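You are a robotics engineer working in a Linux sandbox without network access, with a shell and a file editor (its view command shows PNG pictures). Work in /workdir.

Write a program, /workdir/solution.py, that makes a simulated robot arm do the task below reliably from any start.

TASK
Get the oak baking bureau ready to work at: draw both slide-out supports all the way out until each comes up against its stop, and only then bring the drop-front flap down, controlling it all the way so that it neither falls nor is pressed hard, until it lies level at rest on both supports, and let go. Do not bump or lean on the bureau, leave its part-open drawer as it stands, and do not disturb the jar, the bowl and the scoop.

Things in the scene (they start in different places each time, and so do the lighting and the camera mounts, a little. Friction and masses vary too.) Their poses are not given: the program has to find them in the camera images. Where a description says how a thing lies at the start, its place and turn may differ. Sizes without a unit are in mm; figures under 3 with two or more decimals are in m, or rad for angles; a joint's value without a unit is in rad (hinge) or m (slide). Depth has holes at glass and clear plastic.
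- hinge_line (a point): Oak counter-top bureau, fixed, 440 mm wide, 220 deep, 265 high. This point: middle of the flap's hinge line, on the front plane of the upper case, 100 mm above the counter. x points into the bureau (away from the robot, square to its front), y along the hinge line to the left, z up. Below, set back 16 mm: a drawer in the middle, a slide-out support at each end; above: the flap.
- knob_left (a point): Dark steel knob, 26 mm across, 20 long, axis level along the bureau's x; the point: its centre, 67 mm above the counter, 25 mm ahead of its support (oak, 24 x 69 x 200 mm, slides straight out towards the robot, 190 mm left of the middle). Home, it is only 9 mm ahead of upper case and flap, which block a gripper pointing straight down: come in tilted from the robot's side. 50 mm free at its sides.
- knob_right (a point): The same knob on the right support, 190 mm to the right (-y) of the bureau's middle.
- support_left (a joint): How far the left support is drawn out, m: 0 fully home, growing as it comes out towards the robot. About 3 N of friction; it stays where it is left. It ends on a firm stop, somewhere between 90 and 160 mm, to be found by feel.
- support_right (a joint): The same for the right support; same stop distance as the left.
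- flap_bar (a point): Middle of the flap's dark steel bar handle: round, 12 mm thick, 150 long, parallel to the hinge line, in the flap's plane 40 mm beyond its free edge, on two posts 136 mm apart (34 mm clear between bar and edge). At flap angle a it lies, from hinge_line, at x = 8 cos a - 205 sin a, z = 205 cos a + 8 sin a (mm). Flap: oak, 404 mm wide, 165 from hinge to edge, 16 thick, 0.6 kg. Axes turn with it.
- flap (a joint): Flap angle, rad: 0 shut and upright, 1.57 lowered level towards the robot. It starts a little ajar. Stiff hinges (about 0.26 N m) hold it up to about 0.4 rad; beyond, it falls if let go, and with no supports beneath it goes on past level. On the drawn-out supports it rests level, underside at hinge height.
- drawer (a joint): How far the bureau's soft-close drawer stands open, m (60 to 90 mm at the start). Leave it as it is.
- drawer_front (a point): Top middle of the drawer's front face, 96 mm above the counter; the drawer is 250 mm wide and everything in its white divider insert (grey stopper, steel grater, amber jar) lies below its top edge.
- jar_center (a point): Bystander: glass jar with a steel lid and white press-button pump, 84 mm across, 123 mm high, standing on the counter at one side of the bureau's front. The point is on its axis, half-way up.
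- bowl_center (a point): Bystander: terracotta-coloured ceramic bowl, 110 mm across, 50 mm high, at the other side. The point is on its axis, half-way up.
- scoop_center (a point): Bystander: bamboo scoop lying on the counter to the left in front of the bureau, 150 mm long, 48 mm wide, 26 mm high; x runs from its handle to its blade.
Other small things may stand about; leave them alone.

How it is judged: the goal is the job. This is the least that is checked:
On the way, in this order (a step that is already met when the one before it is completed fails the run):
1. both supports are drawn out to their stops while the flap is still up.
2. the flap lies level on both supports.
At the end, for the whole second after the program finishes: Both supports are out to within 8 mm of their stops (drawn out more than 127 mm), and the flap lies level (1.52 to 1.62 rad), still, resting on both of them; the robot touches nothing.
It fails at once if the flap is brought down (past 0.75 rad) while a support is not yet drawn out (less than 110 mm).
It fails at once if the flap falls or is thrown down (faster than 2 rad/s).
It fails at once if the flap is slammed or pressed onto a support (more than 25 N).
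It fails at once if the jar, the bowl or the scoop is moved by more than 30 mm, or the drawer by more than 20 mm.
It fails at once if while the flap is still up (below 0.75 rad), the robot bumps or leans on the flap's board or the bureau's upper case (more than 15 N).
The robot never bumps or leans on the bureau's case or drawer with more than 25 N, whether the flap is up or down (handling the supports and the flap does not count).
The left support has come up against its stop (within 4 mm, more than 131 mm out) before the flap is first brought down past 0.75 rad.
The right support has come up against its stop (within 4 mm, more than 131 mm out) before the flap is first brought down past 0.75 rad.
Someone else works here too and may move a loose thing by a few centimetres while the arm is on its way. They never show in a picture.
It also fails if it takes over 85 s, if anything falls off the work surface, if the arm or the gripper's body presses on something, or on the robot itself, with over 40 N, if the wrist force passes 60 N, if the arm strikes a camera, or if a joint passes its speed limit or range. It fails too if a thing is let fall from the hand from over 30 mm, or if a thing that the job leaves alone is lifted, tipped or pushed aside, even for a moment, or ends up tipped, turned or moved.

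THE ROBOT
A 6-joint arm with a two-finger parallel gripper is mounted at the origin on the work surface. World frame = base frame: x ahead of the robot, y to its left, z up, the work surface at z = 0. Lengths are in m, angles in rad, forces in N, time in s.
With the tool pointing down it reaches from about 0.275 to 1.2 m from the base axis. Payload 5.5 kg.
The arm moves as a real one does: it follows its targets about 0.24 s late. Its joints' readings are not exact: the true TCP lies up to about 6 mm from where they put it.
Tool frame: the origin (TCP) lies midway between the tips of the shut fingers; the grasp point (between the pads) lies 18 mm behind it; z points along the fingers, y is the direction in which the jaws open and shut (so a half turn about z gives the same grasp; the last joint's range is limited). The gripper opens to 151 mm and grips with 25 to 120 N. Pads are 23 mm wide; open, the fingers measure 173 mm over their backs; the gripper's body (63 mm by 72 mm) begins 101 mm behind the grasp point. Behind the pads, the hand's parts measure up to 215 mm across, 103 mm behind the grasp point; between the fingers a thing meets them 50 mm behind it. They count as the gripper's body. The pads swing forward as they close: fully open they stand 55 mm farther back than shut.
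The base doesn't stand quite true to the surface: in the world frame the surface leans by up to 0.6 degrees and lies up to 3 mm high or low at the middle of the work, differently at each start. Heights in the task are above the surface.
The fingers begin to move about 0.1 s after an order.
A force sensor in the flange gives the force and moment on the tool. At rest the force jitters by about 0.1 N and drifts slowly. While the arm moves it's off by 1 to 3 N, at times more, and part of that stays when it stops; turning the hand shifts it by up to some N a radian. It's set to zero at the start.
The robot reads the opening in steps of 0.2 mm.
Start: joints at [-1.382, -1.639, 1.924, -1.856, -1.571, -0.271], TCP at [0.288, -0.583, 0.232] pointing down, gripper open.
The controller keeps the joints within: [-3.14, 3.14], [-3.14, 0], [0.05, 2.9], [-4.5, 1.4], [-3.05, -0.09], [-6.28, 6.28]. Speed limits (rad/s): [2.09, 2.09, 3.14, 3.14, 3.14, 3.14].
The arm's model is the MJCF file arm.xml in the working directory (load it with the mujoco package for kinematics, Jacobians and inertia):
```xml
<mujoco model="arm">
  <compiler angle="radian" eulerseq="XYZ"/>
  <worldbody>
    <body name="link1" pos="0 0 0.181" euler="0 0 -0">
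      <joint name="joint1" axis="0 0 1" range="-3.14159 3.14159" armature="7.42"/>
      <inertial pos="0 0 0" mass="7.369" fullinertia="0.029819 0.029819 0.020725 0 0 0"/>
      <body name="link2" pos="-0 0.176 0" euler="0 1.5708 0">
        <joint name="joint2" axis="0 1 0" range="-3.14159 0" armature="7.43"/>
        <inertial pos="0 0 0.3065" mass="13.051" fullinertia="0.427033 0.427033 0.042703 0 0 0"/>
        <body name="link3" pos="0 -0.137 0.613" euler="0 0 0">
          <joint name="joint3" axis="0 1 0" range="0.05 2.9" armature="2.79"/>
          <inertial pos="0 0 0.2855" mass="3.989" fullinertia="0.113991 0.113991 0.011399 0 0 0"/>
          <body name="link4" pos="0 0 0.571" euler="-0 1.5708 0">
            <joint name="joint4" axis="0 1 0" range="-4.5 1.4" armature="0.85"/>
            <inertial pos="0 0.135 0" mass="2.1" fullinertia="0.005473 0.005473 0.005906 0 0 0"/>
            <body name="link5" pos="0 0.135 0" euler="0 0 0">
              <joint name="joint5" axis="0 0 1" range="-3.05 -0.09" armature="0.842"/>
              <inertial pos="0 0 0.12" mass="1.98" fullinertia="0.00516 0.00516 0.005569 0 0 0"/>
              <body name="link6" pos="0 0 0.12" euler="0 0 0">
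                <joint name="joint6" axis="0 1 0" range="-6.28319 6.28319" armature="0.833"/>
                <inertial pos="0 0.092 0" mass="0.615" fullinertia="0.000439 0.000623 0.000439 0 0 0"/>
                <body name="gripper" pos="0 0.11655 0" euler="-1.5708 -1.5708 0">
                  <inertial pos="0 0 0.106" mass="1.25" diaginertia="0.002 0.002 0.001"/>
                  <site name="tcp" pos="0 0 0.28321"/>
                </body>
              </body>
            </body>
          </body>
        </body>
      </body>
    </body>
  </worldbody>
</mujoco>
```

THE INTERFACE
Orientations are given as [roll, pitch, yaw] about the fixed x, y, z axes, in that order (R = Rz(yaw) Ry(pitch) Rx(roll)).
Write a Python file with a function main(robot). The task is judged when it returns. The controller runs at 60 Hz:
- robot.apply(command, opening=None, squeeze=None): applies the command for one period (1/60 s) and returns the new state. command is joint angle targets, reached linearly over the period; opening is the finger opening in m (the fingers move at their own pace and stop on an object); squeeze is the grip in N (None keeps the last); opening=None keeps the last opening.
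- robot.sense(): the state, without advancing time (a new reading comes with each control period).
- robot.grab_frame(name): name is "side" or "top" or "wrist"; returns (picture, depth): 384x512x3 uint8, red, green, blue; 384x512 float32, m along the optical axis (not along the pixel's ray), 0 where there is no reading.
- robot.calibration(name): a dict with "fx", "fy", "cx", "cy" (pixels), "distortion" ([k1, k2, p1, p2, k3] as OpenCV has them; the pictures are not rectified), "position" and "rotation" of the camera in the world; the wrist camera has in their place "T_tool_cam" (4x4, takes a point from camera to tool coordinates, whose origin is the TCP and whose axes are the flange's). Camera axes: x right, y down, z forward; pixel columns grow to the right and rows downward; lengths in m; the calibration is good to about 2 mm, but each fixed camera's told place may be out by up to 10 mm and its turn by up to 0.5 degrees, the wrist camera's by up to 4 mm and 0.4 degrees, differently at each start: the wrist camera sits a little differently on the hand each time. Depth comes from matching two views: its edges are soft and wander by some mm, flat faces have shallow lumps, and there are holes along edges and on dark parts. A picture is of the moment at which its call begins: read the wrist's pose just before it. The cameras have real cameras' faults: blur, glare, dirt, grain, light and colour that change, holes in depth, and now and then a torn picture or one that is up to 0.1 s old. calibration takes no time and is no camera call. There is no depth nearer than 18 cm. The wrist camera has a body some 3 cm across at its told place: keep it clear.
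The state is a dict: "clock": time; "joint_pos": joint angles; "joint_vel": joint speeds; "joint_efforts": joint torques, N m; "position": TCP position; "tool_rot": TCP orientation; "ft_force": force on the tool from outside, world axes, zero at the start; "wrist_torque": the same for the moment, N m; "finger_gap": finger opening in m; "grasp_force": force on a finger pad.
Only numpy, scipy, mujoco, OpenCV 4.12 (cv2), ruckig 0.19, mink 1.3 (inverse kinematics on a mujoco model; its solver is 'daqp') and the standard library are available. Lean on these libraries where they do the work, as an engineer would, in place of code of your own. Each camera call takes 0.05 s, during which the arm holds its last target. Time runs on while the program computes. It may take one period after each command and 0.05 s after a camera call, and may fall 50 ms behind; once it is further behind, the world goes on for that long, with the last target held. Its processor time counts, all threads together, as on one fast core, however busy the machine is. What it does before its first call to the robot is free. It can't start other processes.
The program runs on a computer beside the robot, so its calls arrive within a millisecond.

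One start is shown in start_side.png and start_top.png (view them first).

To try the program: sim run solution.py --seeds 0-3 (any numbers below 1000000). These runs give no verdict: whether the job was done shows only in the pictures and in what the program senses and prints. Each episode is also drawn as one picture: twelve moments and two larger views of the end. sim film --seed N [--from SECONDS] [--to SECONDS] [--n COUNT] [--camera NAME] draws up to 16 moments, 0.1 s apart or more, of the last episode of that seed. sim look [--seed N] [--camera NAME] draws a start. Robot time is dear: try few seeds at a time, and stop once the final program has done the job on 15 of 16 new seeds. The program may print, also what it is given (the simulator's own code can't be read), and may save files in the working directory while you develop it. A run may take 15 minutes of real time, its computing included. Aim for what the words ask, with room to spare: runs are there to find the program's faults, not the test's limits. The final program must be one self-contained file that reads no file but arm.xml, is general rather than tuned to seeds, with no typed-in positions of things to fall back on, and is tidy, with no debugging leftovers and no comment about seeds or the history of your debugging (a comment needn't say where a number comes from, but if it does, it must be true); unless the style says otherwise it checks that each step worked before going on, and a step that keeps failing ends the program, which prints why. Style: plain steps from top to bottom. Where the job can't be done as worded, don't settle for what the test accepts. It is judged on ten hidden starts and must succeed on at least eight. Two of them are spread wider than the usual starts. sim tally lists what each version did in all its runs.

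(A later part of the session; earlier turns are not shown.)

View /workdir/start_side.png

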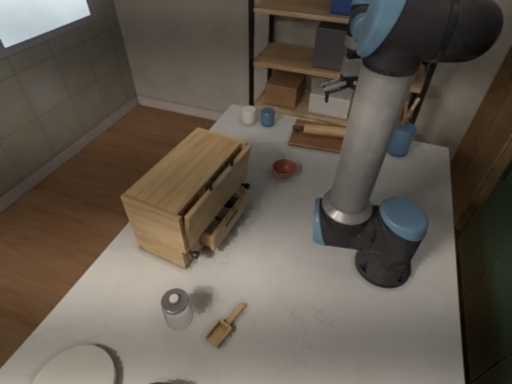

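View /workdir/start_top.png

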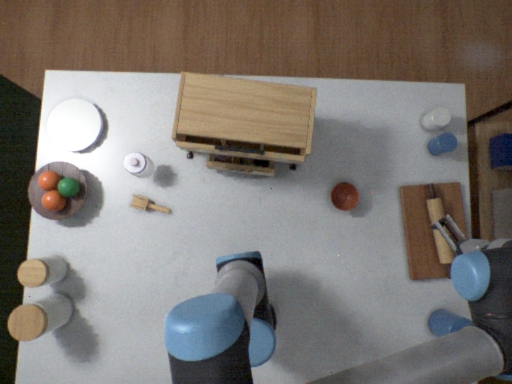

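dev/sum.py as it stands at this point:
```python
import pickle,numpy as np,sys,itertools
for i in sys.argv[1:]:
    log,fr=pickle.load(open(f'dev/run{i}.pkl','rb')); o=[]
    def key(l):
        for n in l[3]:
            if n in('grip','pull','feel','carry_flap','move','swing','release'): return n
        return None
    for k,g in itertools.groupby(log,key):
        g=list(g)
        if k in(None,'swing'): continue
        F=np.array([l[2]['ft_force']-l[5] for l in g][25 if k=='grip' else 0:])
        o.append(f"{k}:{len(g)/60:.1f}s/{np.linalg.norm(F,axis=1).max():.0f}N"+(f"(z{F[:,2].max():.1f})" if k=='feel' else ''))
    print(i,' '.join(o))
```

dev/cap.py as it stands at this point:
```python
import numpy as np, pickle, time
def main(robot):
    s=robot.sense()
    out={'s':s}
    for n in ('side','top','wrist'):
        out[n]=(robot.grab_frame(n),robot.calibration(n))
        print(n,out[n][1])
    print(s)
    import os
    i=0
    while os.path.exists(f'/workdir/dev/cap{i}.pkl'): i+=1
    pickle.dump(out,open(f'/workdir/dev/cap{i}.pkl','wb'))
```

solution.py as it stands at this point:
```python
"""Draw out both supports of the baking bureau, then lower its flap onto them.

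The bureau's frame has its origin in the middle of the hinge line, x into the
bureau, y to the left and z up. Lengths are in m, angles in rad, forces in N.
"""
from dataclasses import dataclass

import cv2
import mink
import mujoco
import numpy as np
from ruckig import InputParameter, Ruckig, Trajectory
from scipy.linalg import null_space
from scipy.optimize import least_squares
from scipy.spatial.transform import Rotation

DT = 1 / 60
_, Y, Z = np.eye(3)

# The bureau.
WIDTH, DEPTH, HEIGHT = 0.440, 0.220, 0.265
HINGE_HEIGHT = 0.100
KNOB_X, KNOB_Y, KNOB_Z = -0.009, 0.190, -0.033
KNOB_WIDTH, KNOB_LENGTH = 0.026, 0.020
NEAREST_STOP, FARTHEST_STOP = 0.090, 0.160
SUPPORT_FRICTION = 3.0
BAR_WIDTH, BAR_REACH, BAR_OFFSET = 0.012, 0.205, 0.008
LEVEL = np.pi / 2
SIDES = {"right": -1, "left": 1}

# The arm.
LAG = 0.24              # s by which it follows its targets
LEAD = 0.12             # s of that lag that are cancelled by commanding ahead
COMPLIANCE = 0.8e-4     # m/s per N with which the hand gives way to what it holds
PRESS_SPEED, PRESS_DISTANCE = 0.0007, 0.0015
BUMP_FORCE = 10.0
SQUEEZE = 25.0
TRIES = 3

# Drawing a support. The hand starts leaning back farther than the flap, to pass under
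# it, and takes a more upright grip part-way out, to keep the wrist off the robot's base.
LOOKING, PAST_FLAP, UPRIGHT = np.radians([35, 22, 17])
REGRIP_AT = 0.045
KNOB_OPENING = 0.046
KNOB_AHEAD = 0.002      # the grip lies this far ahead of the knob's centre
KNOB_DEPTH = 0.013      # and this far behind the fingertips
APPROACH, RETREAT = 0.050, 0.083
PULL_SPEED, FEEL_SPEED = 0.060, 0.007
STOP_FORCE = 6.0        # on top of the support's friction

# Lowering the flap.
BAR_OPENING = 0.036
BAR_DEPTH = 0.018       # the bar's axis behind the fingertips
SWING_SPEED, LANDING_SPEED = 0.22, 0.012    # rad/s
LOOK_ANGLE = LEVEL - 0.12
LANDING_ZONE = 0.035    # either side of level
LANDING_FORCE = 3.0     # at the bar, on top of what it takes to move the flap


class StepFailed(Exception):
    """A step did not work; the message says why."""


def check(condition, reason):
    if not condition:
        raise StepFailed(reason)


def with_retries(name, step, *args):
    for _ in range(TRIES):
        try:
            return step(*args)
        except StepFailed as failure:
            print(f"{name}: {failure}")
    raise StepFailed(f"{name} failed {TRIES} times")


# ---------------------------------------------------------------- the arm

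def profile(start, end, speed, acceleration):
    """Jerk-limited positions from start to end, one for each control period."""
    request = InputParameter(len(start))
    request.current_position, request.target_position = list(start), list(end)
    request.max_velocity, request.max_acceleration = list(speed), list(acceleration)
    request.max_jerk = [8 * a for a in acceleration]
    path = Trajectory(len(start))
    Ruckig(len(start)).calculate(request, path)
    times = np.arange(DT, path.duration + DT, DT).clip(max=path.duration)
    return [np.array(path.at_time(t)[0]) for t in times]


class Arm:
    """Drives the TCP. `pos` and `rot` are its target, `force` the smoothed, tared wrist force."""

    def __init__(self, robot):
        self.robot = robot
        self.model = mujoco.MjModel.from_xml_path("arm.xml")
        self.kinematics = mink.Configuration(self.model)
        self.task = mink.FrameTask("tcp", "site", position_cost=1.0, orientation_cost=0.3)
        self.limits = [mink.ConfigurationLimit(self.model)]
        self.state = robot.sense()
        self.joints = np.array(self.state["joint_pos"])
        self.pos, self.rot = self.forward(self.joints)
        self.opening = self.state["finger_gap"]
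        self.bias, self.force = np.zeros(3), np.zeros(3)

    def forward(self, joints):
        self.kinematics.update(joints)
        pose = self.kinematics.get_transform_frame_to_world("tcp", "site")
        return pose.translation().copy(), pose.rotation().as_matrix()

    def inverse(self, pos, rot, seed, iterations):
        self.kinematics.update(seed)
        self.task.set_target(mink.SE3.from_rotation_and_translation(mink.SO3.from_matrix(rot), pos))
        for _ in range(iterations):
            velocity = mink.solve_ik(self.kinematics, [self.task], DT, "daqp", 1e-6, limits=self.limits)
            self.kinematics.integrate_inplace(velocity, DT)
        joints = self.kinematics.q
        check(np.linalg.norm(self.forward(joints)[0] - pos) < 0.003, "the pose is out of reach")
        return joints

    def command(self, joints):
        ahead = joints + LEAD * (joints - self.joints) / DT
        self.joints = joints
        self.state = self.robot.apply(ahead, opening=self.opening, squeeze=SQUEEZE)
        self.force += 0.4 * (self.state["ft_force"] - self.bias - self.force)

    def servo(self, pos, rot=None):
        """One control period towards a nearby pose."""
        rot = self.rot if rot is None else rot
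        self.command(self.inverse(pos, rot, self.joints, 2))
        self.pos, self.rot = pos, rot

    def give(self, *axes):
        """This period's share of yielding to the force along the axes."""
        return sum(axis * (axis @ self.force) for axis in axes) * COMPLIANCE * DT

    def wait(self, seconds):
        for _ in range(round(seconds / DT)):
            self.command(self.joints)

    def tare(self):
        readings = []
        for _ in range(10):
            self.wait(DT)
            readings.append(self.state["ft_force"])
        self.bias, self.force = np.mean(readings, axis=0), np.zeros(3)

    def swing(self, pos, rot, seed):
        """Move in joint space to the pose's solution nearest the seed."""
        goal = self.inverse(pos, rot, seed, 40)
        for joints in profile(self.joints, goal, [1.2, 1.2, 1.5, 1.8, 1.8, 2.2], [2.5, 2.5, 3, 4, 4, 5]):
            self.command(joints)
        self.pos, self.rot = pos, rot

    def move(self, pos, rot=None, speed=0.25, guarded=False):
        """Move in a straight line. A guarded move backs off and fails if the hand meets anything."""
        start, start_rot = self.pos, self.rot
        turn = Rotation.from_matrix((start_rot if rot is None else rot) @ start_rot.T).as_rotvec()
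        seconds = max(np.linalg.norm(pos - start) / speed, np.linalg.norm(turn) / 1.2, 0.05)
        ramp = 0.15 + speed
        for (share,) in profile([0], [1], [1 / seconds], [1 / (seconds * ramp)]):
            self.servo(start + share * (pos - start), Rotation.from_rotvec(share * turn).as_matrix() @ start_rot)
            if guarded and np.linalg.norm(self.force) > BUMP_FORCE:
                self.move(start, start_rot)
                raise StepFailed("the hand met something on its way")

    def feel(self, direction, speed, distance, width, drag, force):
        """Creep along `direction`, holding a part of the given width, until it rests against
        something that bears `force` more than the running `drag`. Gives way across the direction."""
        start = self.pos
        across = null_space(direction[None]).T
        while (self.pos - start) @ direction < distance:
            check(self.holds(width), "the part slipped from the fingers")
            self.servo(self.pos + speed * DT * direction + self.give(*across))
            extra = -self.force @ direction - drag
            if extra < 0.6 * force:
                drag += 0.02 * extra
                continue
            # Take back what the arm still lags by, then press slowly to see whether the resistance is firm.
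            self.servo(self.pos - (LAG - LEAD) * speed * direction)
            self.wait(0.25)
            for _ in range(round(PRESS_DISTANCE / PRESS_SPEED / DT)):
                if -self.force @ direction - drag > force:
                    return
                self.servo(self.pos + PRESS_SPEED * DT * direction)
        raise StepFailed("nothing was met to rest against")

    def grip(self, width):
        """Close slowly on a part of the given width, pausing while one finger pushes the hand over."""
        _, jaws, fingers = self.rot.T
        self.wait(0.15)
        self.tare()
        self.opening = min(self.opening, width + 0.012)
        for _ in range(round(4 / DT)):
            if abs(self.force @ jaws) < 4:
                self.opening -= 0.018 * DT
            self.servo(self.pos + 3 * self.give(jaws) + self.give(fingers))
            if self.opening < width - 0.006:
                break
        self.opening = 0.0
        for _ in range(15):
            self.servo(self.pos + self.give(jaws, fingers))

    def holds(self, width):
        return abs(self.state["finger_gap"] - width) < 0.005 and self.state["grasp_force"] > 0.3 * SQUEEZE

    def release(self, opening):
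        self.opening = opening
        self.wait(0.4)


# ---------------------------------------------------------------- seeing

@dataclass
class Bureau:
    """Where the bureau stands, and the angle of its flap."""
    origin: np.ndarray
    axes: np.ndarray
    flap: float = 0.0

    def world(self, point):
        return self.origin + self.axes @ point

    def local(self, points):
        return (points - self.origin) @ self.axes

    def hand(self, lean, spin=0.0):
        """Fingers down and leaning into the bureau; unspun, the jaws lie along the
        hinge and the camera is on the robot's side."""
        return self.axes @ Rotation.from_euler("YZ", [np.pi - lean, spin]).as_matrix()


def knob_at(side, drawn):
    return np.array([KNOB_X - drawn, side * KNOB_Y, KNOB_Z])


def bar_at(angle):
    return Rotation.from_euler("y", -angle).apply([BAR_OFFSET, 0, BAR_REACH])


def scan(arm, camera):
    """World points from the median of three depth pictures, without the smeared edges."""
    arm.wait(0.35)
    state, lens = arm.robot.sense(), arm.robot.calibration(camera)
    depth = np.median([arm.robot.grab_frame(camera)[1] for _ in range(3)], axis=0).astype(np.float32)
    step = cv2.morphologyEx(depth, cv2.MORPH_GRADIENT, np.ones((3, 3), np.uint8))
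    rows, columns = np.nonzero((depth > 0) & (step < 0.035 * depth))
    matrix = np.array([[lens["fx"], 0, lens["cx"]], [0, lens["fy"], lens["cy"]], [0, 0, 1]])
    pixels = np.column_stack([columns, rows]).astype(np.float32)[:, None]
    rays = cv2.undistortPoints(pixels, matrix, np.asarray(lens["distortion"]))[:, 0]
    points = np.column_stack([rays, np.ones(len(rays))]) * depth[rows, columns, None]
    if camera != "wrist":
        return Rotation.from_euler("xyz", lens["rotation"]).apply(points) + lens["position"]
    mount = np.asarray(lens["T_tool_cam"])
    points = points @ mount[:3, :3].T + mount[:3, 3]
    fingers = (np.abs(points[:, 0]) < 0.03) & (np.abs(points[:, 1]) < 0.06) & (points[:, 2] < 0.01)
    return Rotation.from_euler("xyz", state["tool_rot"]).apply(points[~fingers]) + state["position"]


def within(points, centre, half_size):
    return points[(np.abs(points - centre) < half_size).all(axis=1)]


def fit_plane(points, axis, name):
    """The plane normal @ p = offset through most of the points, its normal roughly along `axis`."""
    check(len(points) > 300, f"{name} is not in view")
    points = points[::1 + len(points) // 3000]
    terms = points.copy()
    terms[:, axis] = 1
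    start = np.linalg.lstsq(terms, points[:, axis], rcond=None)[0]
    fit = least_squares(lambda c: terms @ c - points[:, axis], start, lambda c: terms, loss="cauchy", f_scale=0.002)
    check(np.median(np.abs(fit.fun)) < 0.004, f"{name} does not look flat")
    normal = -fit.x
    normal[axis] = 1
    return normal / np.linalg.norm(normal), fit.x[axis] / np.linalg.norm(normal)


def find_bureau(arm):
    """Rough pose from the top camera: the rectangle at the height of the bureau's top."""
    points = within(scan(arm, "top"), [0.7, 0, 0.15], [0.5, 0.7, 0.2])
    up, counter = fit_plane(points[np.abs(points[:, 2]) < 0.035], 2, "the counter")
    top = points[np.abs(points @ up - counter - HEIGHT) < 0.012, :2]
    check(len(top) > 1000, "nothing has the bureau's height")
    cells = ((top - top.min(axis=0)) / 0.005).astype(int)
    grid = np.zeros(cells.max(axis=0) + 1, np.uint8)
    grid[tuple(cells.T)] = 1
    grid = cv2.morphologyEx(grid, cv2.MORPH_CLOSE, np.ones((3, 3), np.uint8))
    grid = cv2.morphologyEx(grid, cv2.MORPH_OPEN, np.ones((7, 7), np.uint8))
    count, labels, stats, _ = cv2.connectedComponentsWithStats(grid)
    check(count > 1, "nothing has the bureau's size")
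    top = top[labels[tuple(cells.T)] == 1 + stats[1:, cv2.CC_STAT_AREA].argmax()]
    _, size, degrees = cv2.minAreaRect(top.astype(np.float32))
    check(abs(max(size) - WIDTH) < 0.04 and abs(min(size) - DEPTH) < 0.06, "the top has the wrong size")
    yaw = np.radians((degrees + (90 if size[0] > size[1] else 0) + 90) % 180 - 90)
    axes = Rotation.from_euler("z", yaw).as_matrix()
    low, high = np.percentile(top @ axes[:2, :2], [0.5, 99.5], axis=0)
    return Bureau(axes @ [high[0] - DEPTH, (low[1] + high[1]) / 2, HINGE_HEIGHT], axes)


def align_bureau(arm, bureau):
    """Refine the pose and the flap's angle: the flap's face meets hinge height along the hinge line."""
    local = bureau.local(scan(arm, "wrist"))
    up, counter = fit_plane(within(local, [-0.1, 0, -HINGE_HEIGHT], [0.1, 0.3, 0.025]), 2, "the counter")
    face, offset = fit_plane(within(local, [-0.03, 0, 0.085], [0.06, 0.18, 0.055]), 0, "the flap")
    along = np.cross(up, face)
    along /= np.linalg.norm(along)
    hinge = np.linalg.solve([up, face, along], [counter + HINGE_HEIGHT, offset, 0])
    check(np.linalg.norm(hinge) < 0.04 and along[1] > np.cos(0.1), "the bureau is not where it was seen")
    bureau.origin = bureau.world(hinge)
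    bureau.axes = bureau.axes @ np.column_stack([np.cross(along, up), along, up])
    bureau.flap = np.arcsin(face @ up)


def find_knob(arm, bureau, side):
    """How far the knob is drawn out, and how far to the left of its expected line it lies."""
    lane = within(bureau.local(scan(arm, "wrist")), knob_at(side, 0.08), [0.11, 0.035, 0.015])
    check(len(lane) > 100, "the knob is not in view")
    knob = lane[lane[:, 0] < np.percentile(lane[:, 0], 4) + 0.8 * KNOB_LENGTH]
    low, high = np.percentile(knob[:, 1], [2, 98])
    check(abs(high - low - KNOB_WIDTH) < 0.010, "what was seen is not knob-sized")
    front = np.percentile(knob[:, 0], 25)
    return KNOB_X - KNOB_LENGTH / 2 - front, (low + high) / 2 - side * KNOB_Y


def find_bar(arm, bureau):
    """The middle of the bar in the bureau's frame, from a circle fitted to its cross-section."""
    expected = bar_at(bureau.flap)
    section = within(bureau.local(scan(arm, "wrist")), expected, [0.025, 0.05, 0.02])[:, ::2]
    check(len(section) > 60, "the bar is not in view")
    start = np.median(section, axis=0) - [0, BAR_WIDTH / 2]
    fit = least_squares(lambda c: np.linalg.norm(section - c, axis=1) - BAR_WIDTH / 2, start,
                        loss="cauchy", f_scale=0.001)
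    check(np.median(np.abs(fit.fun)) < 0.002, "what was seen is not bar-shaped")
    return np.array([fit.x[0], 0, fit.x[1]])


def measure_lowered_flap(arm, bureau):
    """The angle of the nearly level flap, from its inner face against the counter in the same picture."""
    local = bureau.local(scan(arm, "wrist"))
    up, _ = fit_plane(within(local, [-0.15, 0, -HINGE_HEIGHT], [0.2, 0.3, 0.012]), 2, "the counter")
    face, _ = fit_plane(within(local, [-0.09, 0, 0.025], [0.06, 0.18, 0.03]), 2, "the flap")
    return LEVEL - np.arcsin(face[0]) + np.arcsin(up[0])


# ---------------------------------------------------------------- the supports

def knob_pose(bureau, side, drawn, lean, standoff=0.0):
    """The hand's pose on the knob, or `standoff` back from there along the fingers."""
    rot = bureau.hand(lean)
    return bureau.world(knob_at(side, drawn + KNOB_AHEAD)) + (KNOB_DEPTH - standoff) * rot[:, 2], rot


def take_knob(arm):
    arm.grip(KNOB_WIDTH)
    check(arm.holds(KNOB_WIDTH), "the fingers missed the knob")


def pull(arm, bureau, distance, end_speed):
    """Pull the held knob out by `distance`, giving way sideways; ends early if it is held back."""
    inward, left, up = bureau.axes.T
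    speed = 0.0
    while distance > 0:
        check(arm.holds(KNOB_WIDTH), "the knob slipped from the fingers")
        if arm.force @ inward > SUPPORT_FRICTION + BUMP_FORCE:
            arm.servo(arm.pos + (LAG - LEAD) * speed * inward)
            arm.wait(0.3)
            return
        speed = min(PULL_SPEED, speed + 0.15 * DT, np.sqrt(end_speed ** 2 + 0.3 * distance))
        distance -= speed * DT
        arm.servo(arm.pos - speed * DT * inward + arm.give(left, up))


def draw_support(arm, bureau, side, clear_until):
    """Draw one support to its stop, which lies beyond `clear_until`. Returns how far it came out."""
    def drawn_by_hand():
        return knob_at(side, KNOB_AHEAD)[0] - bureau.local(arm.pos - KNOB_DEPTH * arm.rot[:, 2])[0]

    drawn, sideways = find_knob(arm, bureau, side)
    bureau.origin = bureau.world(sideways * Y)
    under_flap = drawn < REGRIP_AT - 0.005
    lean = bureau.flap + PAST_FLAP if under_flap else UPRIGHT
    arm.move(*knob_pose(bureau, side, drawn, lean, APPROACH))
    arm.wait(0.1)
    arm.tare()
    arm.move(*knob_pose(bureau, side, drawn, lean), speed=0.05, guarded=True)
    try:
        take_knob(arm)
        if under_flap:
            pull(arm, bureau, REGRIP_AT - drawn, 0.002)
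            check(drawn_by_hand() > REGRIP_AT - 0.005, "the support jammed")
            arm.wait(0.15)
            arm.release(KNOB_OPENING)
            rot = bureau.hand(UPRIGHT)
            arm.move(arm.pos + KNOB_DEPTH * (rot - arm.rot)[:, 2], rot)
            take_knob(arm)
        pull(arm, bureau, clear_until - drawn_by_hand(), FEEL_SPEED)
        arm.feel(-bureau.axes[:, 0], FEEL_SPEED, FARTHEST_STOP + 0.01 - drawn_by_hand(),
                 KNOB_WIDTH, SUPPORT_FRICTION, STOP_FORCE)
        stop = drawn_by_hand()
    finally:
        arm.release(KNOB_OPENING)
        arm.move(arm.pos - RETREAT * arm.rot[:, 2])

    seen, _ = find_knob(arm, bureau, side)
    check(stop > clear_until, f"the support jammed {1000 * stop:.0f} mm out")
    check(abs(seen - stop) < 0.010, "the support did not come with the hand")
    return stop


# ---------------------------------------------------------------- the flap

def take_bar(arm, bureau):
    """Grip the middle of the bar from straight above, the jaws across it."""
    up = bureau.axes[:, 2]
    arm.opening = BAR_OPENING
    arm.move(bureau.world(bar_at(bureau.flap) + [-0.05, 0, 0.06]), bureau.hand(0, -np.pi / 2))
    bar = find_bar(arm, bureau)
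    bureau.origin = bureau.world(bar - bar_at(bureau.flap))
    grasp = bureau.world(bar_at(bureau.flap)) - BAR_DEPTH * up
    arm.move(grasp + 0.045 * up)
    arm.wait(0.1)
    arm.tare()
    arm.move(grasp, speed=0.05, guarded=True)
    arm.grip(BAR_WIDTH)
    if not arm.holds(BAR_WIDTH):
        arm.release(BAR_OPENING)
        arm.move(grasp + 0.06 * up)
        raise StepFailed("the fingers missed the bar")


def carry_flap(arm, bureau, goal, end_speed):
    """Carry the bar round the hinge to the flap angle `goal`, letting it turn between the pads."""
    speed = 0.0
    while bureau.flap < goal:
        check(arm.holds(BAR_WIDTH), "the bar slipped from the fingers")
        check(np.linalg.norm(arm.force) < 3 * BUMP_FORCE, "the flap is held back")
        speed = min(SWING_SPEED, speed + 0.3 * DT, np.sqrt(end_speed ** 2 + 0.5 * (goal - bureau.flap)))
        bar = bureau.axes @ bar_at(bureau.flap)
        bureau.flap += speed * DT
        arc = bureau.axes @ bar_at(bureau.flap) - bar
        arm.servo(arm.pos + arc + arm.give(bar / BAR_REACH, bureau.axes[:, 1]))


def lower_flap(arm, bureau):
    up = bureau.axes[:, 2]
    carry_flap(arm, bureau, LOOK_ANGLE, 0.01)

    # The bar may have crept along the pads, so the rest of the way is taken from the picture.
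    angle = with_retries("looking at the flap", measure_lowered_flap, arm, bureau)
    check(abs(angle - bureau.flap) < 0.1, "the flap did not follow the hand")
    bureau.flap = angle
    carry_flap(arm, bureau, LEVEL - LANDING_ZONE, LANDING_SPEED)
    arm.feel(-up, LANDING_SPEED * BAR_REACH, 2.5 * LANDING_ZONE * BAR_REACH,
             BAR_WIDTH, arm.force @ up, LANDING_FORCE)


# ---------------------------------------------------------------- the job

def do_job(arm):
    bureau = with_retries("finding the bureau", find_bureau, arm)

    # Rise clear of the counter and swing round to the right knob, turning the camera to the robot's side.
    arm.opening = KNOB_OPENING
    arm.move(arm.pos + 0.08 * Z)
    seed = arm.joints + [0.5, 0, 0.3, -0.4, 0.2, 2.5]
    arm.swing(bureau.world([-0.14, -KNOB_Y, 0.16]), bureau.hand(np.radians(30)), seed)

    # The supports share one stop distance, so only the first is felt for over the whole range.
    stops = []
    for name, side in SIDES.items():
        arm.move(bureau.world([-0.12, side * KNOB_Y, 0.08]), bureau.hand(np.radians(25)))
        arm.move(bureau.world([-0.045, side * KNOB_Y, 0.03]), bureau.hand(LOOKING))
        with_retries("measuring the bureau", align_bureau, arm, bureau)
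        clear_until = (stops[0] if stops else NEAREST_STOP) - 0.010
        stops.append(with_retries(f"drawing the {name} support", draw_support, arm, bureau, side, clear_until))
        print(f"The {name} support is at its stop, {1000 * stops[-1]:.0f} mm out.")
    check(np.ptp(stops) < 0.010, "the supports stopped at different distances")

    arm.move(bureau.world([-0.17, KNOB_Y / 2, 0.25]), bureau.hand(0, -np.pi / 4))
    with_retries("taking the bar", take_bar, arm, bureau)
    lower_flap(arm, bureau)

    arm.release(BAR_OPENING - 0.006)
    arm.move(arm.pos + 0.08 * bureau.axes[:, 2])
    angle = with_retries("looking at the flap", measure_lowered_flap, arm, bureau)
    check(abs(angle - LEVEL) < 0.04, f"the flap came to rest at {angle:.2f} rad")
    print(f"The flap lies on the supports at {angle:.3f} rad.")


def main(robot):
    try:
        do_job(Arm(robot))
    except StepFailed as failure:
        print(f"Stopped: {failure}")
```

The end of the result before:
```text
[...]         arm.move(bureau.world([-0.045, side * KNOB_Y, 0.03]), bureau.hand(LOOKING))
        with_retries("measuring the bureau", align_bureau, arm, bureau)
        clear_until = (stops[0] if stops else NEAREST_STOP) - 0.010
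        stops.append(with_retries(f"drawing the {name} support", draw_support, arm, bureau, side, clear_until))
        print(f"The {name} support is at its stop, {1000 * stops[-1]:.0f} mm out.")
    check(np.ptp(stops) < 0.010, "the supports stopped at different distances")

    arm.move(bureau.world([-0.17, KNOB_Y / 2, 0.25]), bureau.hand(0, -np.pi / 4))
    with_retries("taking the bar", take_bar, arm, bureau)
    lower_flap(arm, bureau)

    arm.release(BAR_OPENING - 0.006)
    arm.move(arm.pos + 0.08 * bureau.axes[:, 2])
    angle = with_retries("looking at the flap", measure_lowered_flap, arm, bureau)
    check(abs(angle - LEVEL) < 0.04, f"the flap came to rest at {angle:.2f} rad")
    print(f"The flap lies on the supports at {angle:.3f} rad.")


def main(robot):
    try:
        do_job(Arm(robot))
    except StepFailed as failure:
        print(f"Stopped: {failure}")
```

```bash
cd /workdir; python - <<'E'
s=open('solution.py').read()
def rep(a,b):
    global s
    assert s.count(a)==1,a
    s=s.replace(a,b)
rep("""    bureau.origin = bureau.world(bar - bar_at(bureau.flap))
    grasp = bureau.world(bar_at(bureau.flap)) - BAR_DEPTH * up
""","""    grasp = bureau.world(bar) - BAR_DEPTH * up
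""")
rep("""        raise StepFailed("the fingers missed the bar")
""","""        raise StepFailed("the fingers missed the bar")
    bureau.origin = bureau.world(bar - bar_at(bureau.flap))
""")
rep('''def lower_flap(arm, bureau):
''','''def lower_flap(arm, bureau):
    """Bring the held flap down until the supports are felt to bear it."""
''')
rep("_, Y, Z = np.eye(3)","Y, Z = np.eye(3)[1:]")
rep("PRESS_SPEED, PRESS_DISTANCE = 0.0007, 0.0015\n","PRESS_SPEED, PRESS_DISTANCE = 0.0007, 0.0015    # for confirming a contact\n")
open('solution.py','w').write(s)
E
cat > dev/fault.py <<'E'
import sys,os,numpy as np
sys.path[:0]=['/workdir','/workdir/dev']
import solution as S, wrap
n={'bar':0,'feel':0}
fb,fe=S.find_bar,S.Arm.feel
def bar(*a):
    n['bar']+=1; return fb(*a)+([0,0,.028] if n['bar']==1 else 0)
def feel(self,d,sp,dist,*a):
    n['feel']+=1
    if n['feel']==1: dist=.02      # give up part-way, as after a slip
    return fe(self,d,sp,dist,*a)
S.find_bar=bar; S.Arm.feel=feel
main=wrap.main
E
sim run dev/fault.py --seeds 8; python dev/sum.py 9
```

```text
seed 8: ran (79.61 s, 0.36 s of it while the program computed)
  peaks (forces smoothed over 0.04 s; joint_speed as a share of its limit): {'wrist_N': 19.59, 'joint_speed': 0.7}
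  printed:
    drawing the right support: nothing was met to rest against
    The right support is at its stop, 135 mm out.
    The left support is at its stop, 137 mm out.
    taking the bar: the fingers missed the bar
    The flap lies on the supports at 1.578 rad.
    log 9
seed 8 drawn, picture: /workdir/pics/film_18_8.png
1 run
9 move:0.9s/3N move:1.8s/13N move:0.6s/12N move:1.3s/2N grip:2.5s/14N pull:1.0s/5N release:0.4s/8N move:0.7s/3N grip:1.6s/6N pull:0.9s/5N feel:2.9s/4N(z1.2) release:0.4s/8N move:0.9s/2N move:0.6s/2N move:1.3s/1N grip:2.4s/17N feel:5.9s/23N(z0.7) release:0.4s/17N move:0.9s/3N move:3.0s/3N move:0.6s/2N move:1.3s/2N grip:2.3s/12N pull:1.0s/5N release:0.4s/6N move:0.7s/2N grip:1.6s/6N pull:1.7s/5N feel:2.3s/24N(z2.7) release:0.4s/16N move:0.9s/2N move:2.7s/10N move:0.7s/10N move:1.2s/2N grip:1.6s/1N release:0.4s/1N move:1.5s/3N move:0.8s/2N move:1.2s/2N grip:1.6s/5N carry_flap:6.6s/9N carry_flap:1.1s/7N feel:4.5s/7N(z5.5) release:0.4s/7N move:0.9s/2N
```

```bash
cd /workdir; sim run solution.py --seeds 100-103; sim run solution.py --seeds 104-107
```

```text
seed 100: ran (65.02 s)
  peaks (forces smoothed over 0.04 s; joint_speed as a share of its limit): {'wrist_N': 19.25, 'joint_speed': 0.7}
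  printed:
    The right support is at its stop, 137 mm out.
    The left support is at its stop, 137 mm out.
    The flap lies on the supports at 1.578 rad.
seed 101: ran (64.7 s)
  peaks (forces smoothed over 0.04 s; joint_speed as a share of its limit): {'wrist_N': 19.93, 'joint_speed': 0.7}
  printed:
    The right support is at its stop, 137 mm out.
    The left support is at its stop, 137 mm out.
    The flap lies on the supports at 1.577 rad.
seed 102: ran (65.2 s)
  peaks (forces smoothed over 0.04 s; joint_speed as a share of its limit): {'wrist_N': 20.49, 'joint_speed': 0.7}
  printed:
    The right support is at its stop, 136 mm out.
    The left support is at its stop, 137 mm out.
    The flap lies on the supports at 1.578 rad.
seed 103: ran (64.49 s, 0.06 s of it while the program computed)
  peaks (forces smoothed over 0.04 s; joint_speed as a share of its limit): {'wrist_N': 22.54, 'joint_speed': 0.7}
  printed:
    The right support is at its stop, 137 mm out.
    The left support is at its stop, 137 mm out.
    The flap lies on the supports at 1.577 rad.
seed 100 drawn, picture: /workdir/pics/film_22_100.png
seed 101 drawn, picture: /workdir/pics/film_22_101.png
seed 102 drawn, picture: /workdir/pics/film_22_102.png
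seed 103 drawn, picture: /workdir/pics/film_22_103.png
4 run
seed 104: ran (66.13 s)
  peaks (forces smoothed over 0.04 s; joint_speed as a share of its limit): {'wrist_N': 19.94, 'joint_speed': 0.7}
  printed:
    The right support is at its stop, 137 mm out.
    The left support is at its stop, 136 mm out.
    The flap lies on the supports at 1.577 rad.
seed 105: ran (66.12 s)
  peaks (forces smoothed over 0.04 s; joint_speed as a share of its limit): {'wrist_N': 21.47, 'joint_speed': 0.7}
  printed:
    The right support is at its stop, 137 mm out.
    The left support is at its stop, 137 mm out.
    The flap lies on the supports at 1.578 rad.
seed 106: ran (65.77 s)
  peaks (forces smoothed over 0.04 s; joint_speed as a share of its limit): {'wrist_N': 22.38, 'joint_speed': 0.7}
  printed:
    The right support is at its stop, 137 mm out.
    The left support is at its stop, 137 mm out.
    The flap lies on the supports at 1.578 rad.
seed 107: ran (64.52 s)
  peaks (forces smoothed over 0.04 s; joint_speed as a share of its limit): {'wrist_N': 19.67, 'joint_speed': 0.7}
  printed:
    The right support is at its stop, 137 mm out.
    The left support is at its stop, 137 mm out.
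    The flap lies on the supports at 1.578 rad.
seed 104 drawn, picture: /workdir/pics/film_26_104.png
seed 105 drawn, picture: /workdir/pics/film_26_105.png
seed 106 drawn, picture: /workdir/pics/film_26_106.png
seed 107 drawn, picture: /workdir/pics/film_26_107.png
4 run
```

```bash
cd /workdir; sim run solution.py --seeds 108-111 | grep -v drawn,; sim run solution.py --seeds 112-115 | grep -v drawn,; python - <<'E'
import cv2,glob,numpy as np
T=[];Sd=[]
for s in range(100,116):
    im=cv2.imread(glob.glob(f'pics/film_*_{s}.png')[0])
    a=cv2.resize(im[20:225,20:260],(240,205)); b=cv2.resize(im[470:675,920:1160],(240,205))
    c=cv2.resize(im[730:1010,680:1100],(308,205)); r=np.hstack([a,b,c]); cv2.putText(r,str(s),(3,15),0,.55,(0,255,255),2); T.append(r)
cv2.imwrite('dev/v.png',np.vstack([np.hstack(T[i:i+2]) for i in range(0,16,2)]))
E
sim tally
```

View /workdir/dev/v.png

```text
seed 108: ran (65.72 s)
  peaks (forces smoothed over 0.04 s; joint_speed as a share of its limit): {'wrist_N': 21.61, 'joint_speed': 0.7}
  printed:
    The right support is at its stop, 137 mm out.
    The left support is at its stop, 137 mm out.
    The flap lies on the supports at 1.577 rad.
seed 109: ran (66.55 s)
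  peaks (forces smoothed over 0.04 s; joint_speed as a share of its limit): {'wrist_N': 20.39, 'joint_speed': 0.7}
  printed:
    The right support is at its stop, 137 mm out.
    The left support is at its stop, 137 mm out.
    The flap lies on the supports at 1.579 rad.
seed 110: ran (64.95 s)
  peaks (forces smoothed over 0.04 s; joint_speed as a share of its limit): {'wrist_N': 22.12, 'joint_speed': 0.7}
  printed:
    The right support is at its stop, 137 mm out.
    The left support is at its stop, 136 mm out.
    The flap lies on the supports at 1.578 rad.
seed 111: ran (64.23 s)
  peaks (forces smoothed over 0.04 s; joint_speed as a share of its limit): {'wrist_N': 21.92, 'joint_speed': 0.7}
  printed:
    The right support is at its stop, 137 mm out.
    The left support is at its stop, 136 mm out.
    The flap lies on the supports at 1.578 rad.
4 run
seed 112: ran (64.65 s)
  peaks (forces smoothed over 0.04 s; joint_speed as a share of its limit): {'wrist_N': 20.14, 'joint_speed': 0.7}
  printed:
    The right support is at its stop, 137 mm out.
    The left support is at its stop, 136 mm out.
    The flap lies on the supports at 1.578 rad.
seed 113: ran (63.7 s)
  peaks (forces smoothed over 0.04 s; joint_speed as a share of its limit): {'wrist_N': 23.89, 'joint_speed': 0.7}
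  printed:
    The right support is at its stop, 137 mm out.
    The left support is at its stop, 136 mm out.
    The flap lies on the supports at 1.577 rad.
seed 114: ran (65.86 s, 0.06 s of it while the program computed)
  peaks (forces smoothed over 0.04 s; joint_speed as a share of its limit): {'wrist_N': 19.73, 'joint_speed': 0.7}
  printed:
    The right support is at its stop, 137 mm out.
    The left support is at its stop, 136 mm out.
    The flap lies on the supports at 1.578 rad.
seed 115: ran (65.75 s)
  peaks (forces smoothed over 0.04 s; joint_speed as a share of its limit): {'wrist_N': 21.69, 'joint_speed': 0.7}
  printed:
    The right support is at its stop, 137 mm out.
    The left support is at its stop, 137 mm out.
    The flap lies on the supports at 1.579 rad.
4 run
version 1, dev/cap.py: 7 runs, on seeds 0-6; peak wrist force 0 N, highest fall 0 mm, largest shift of a thing to be left alone 0 mm
version 2, dev/explore.py: 1 runs, on seeds 2; peak wrist force 2 N, highest fall 0 mm, largest shift of a thing to be left alone 0 mm
version 3, dev/wrap.py: 9 runs, on seeds 2-7; peak wrist force 43 N, highest fall 0 mm, largest shift of a thing to be left alone 0 mm
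version 4, dev/fault.py: 1 runs, on seeds 8; peak wrist force 20 N, highest fall 0 mm, largest shift of a thing to be left alone 0 mm
version 5, solution.py as it stands: 16 runs, on seeds 100-115; peak wrist force 24 N, highest fall 0 mm, largest shift of a thing to be left alone 0 mm
```

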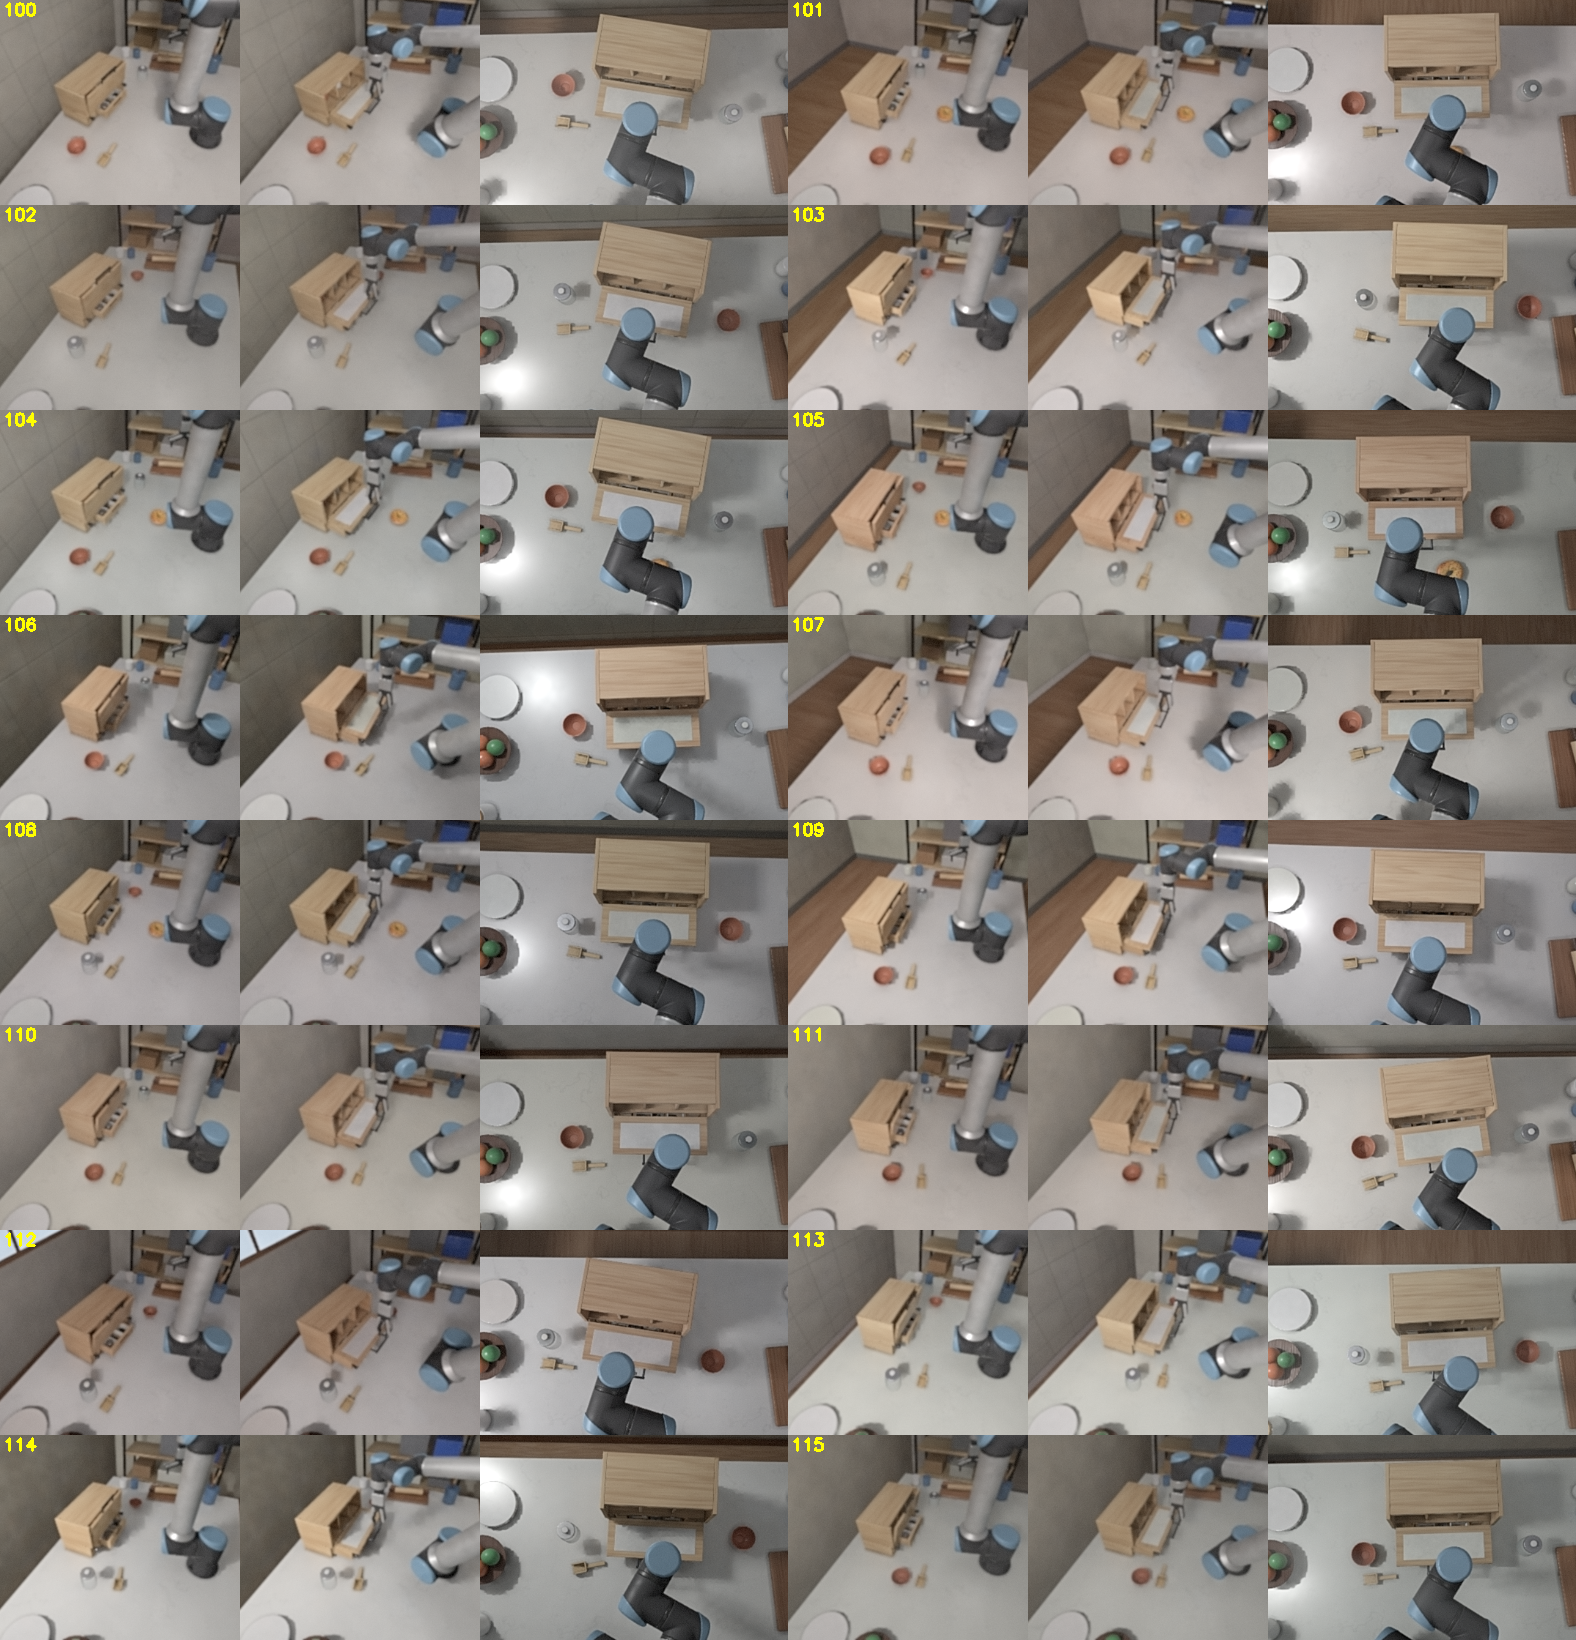

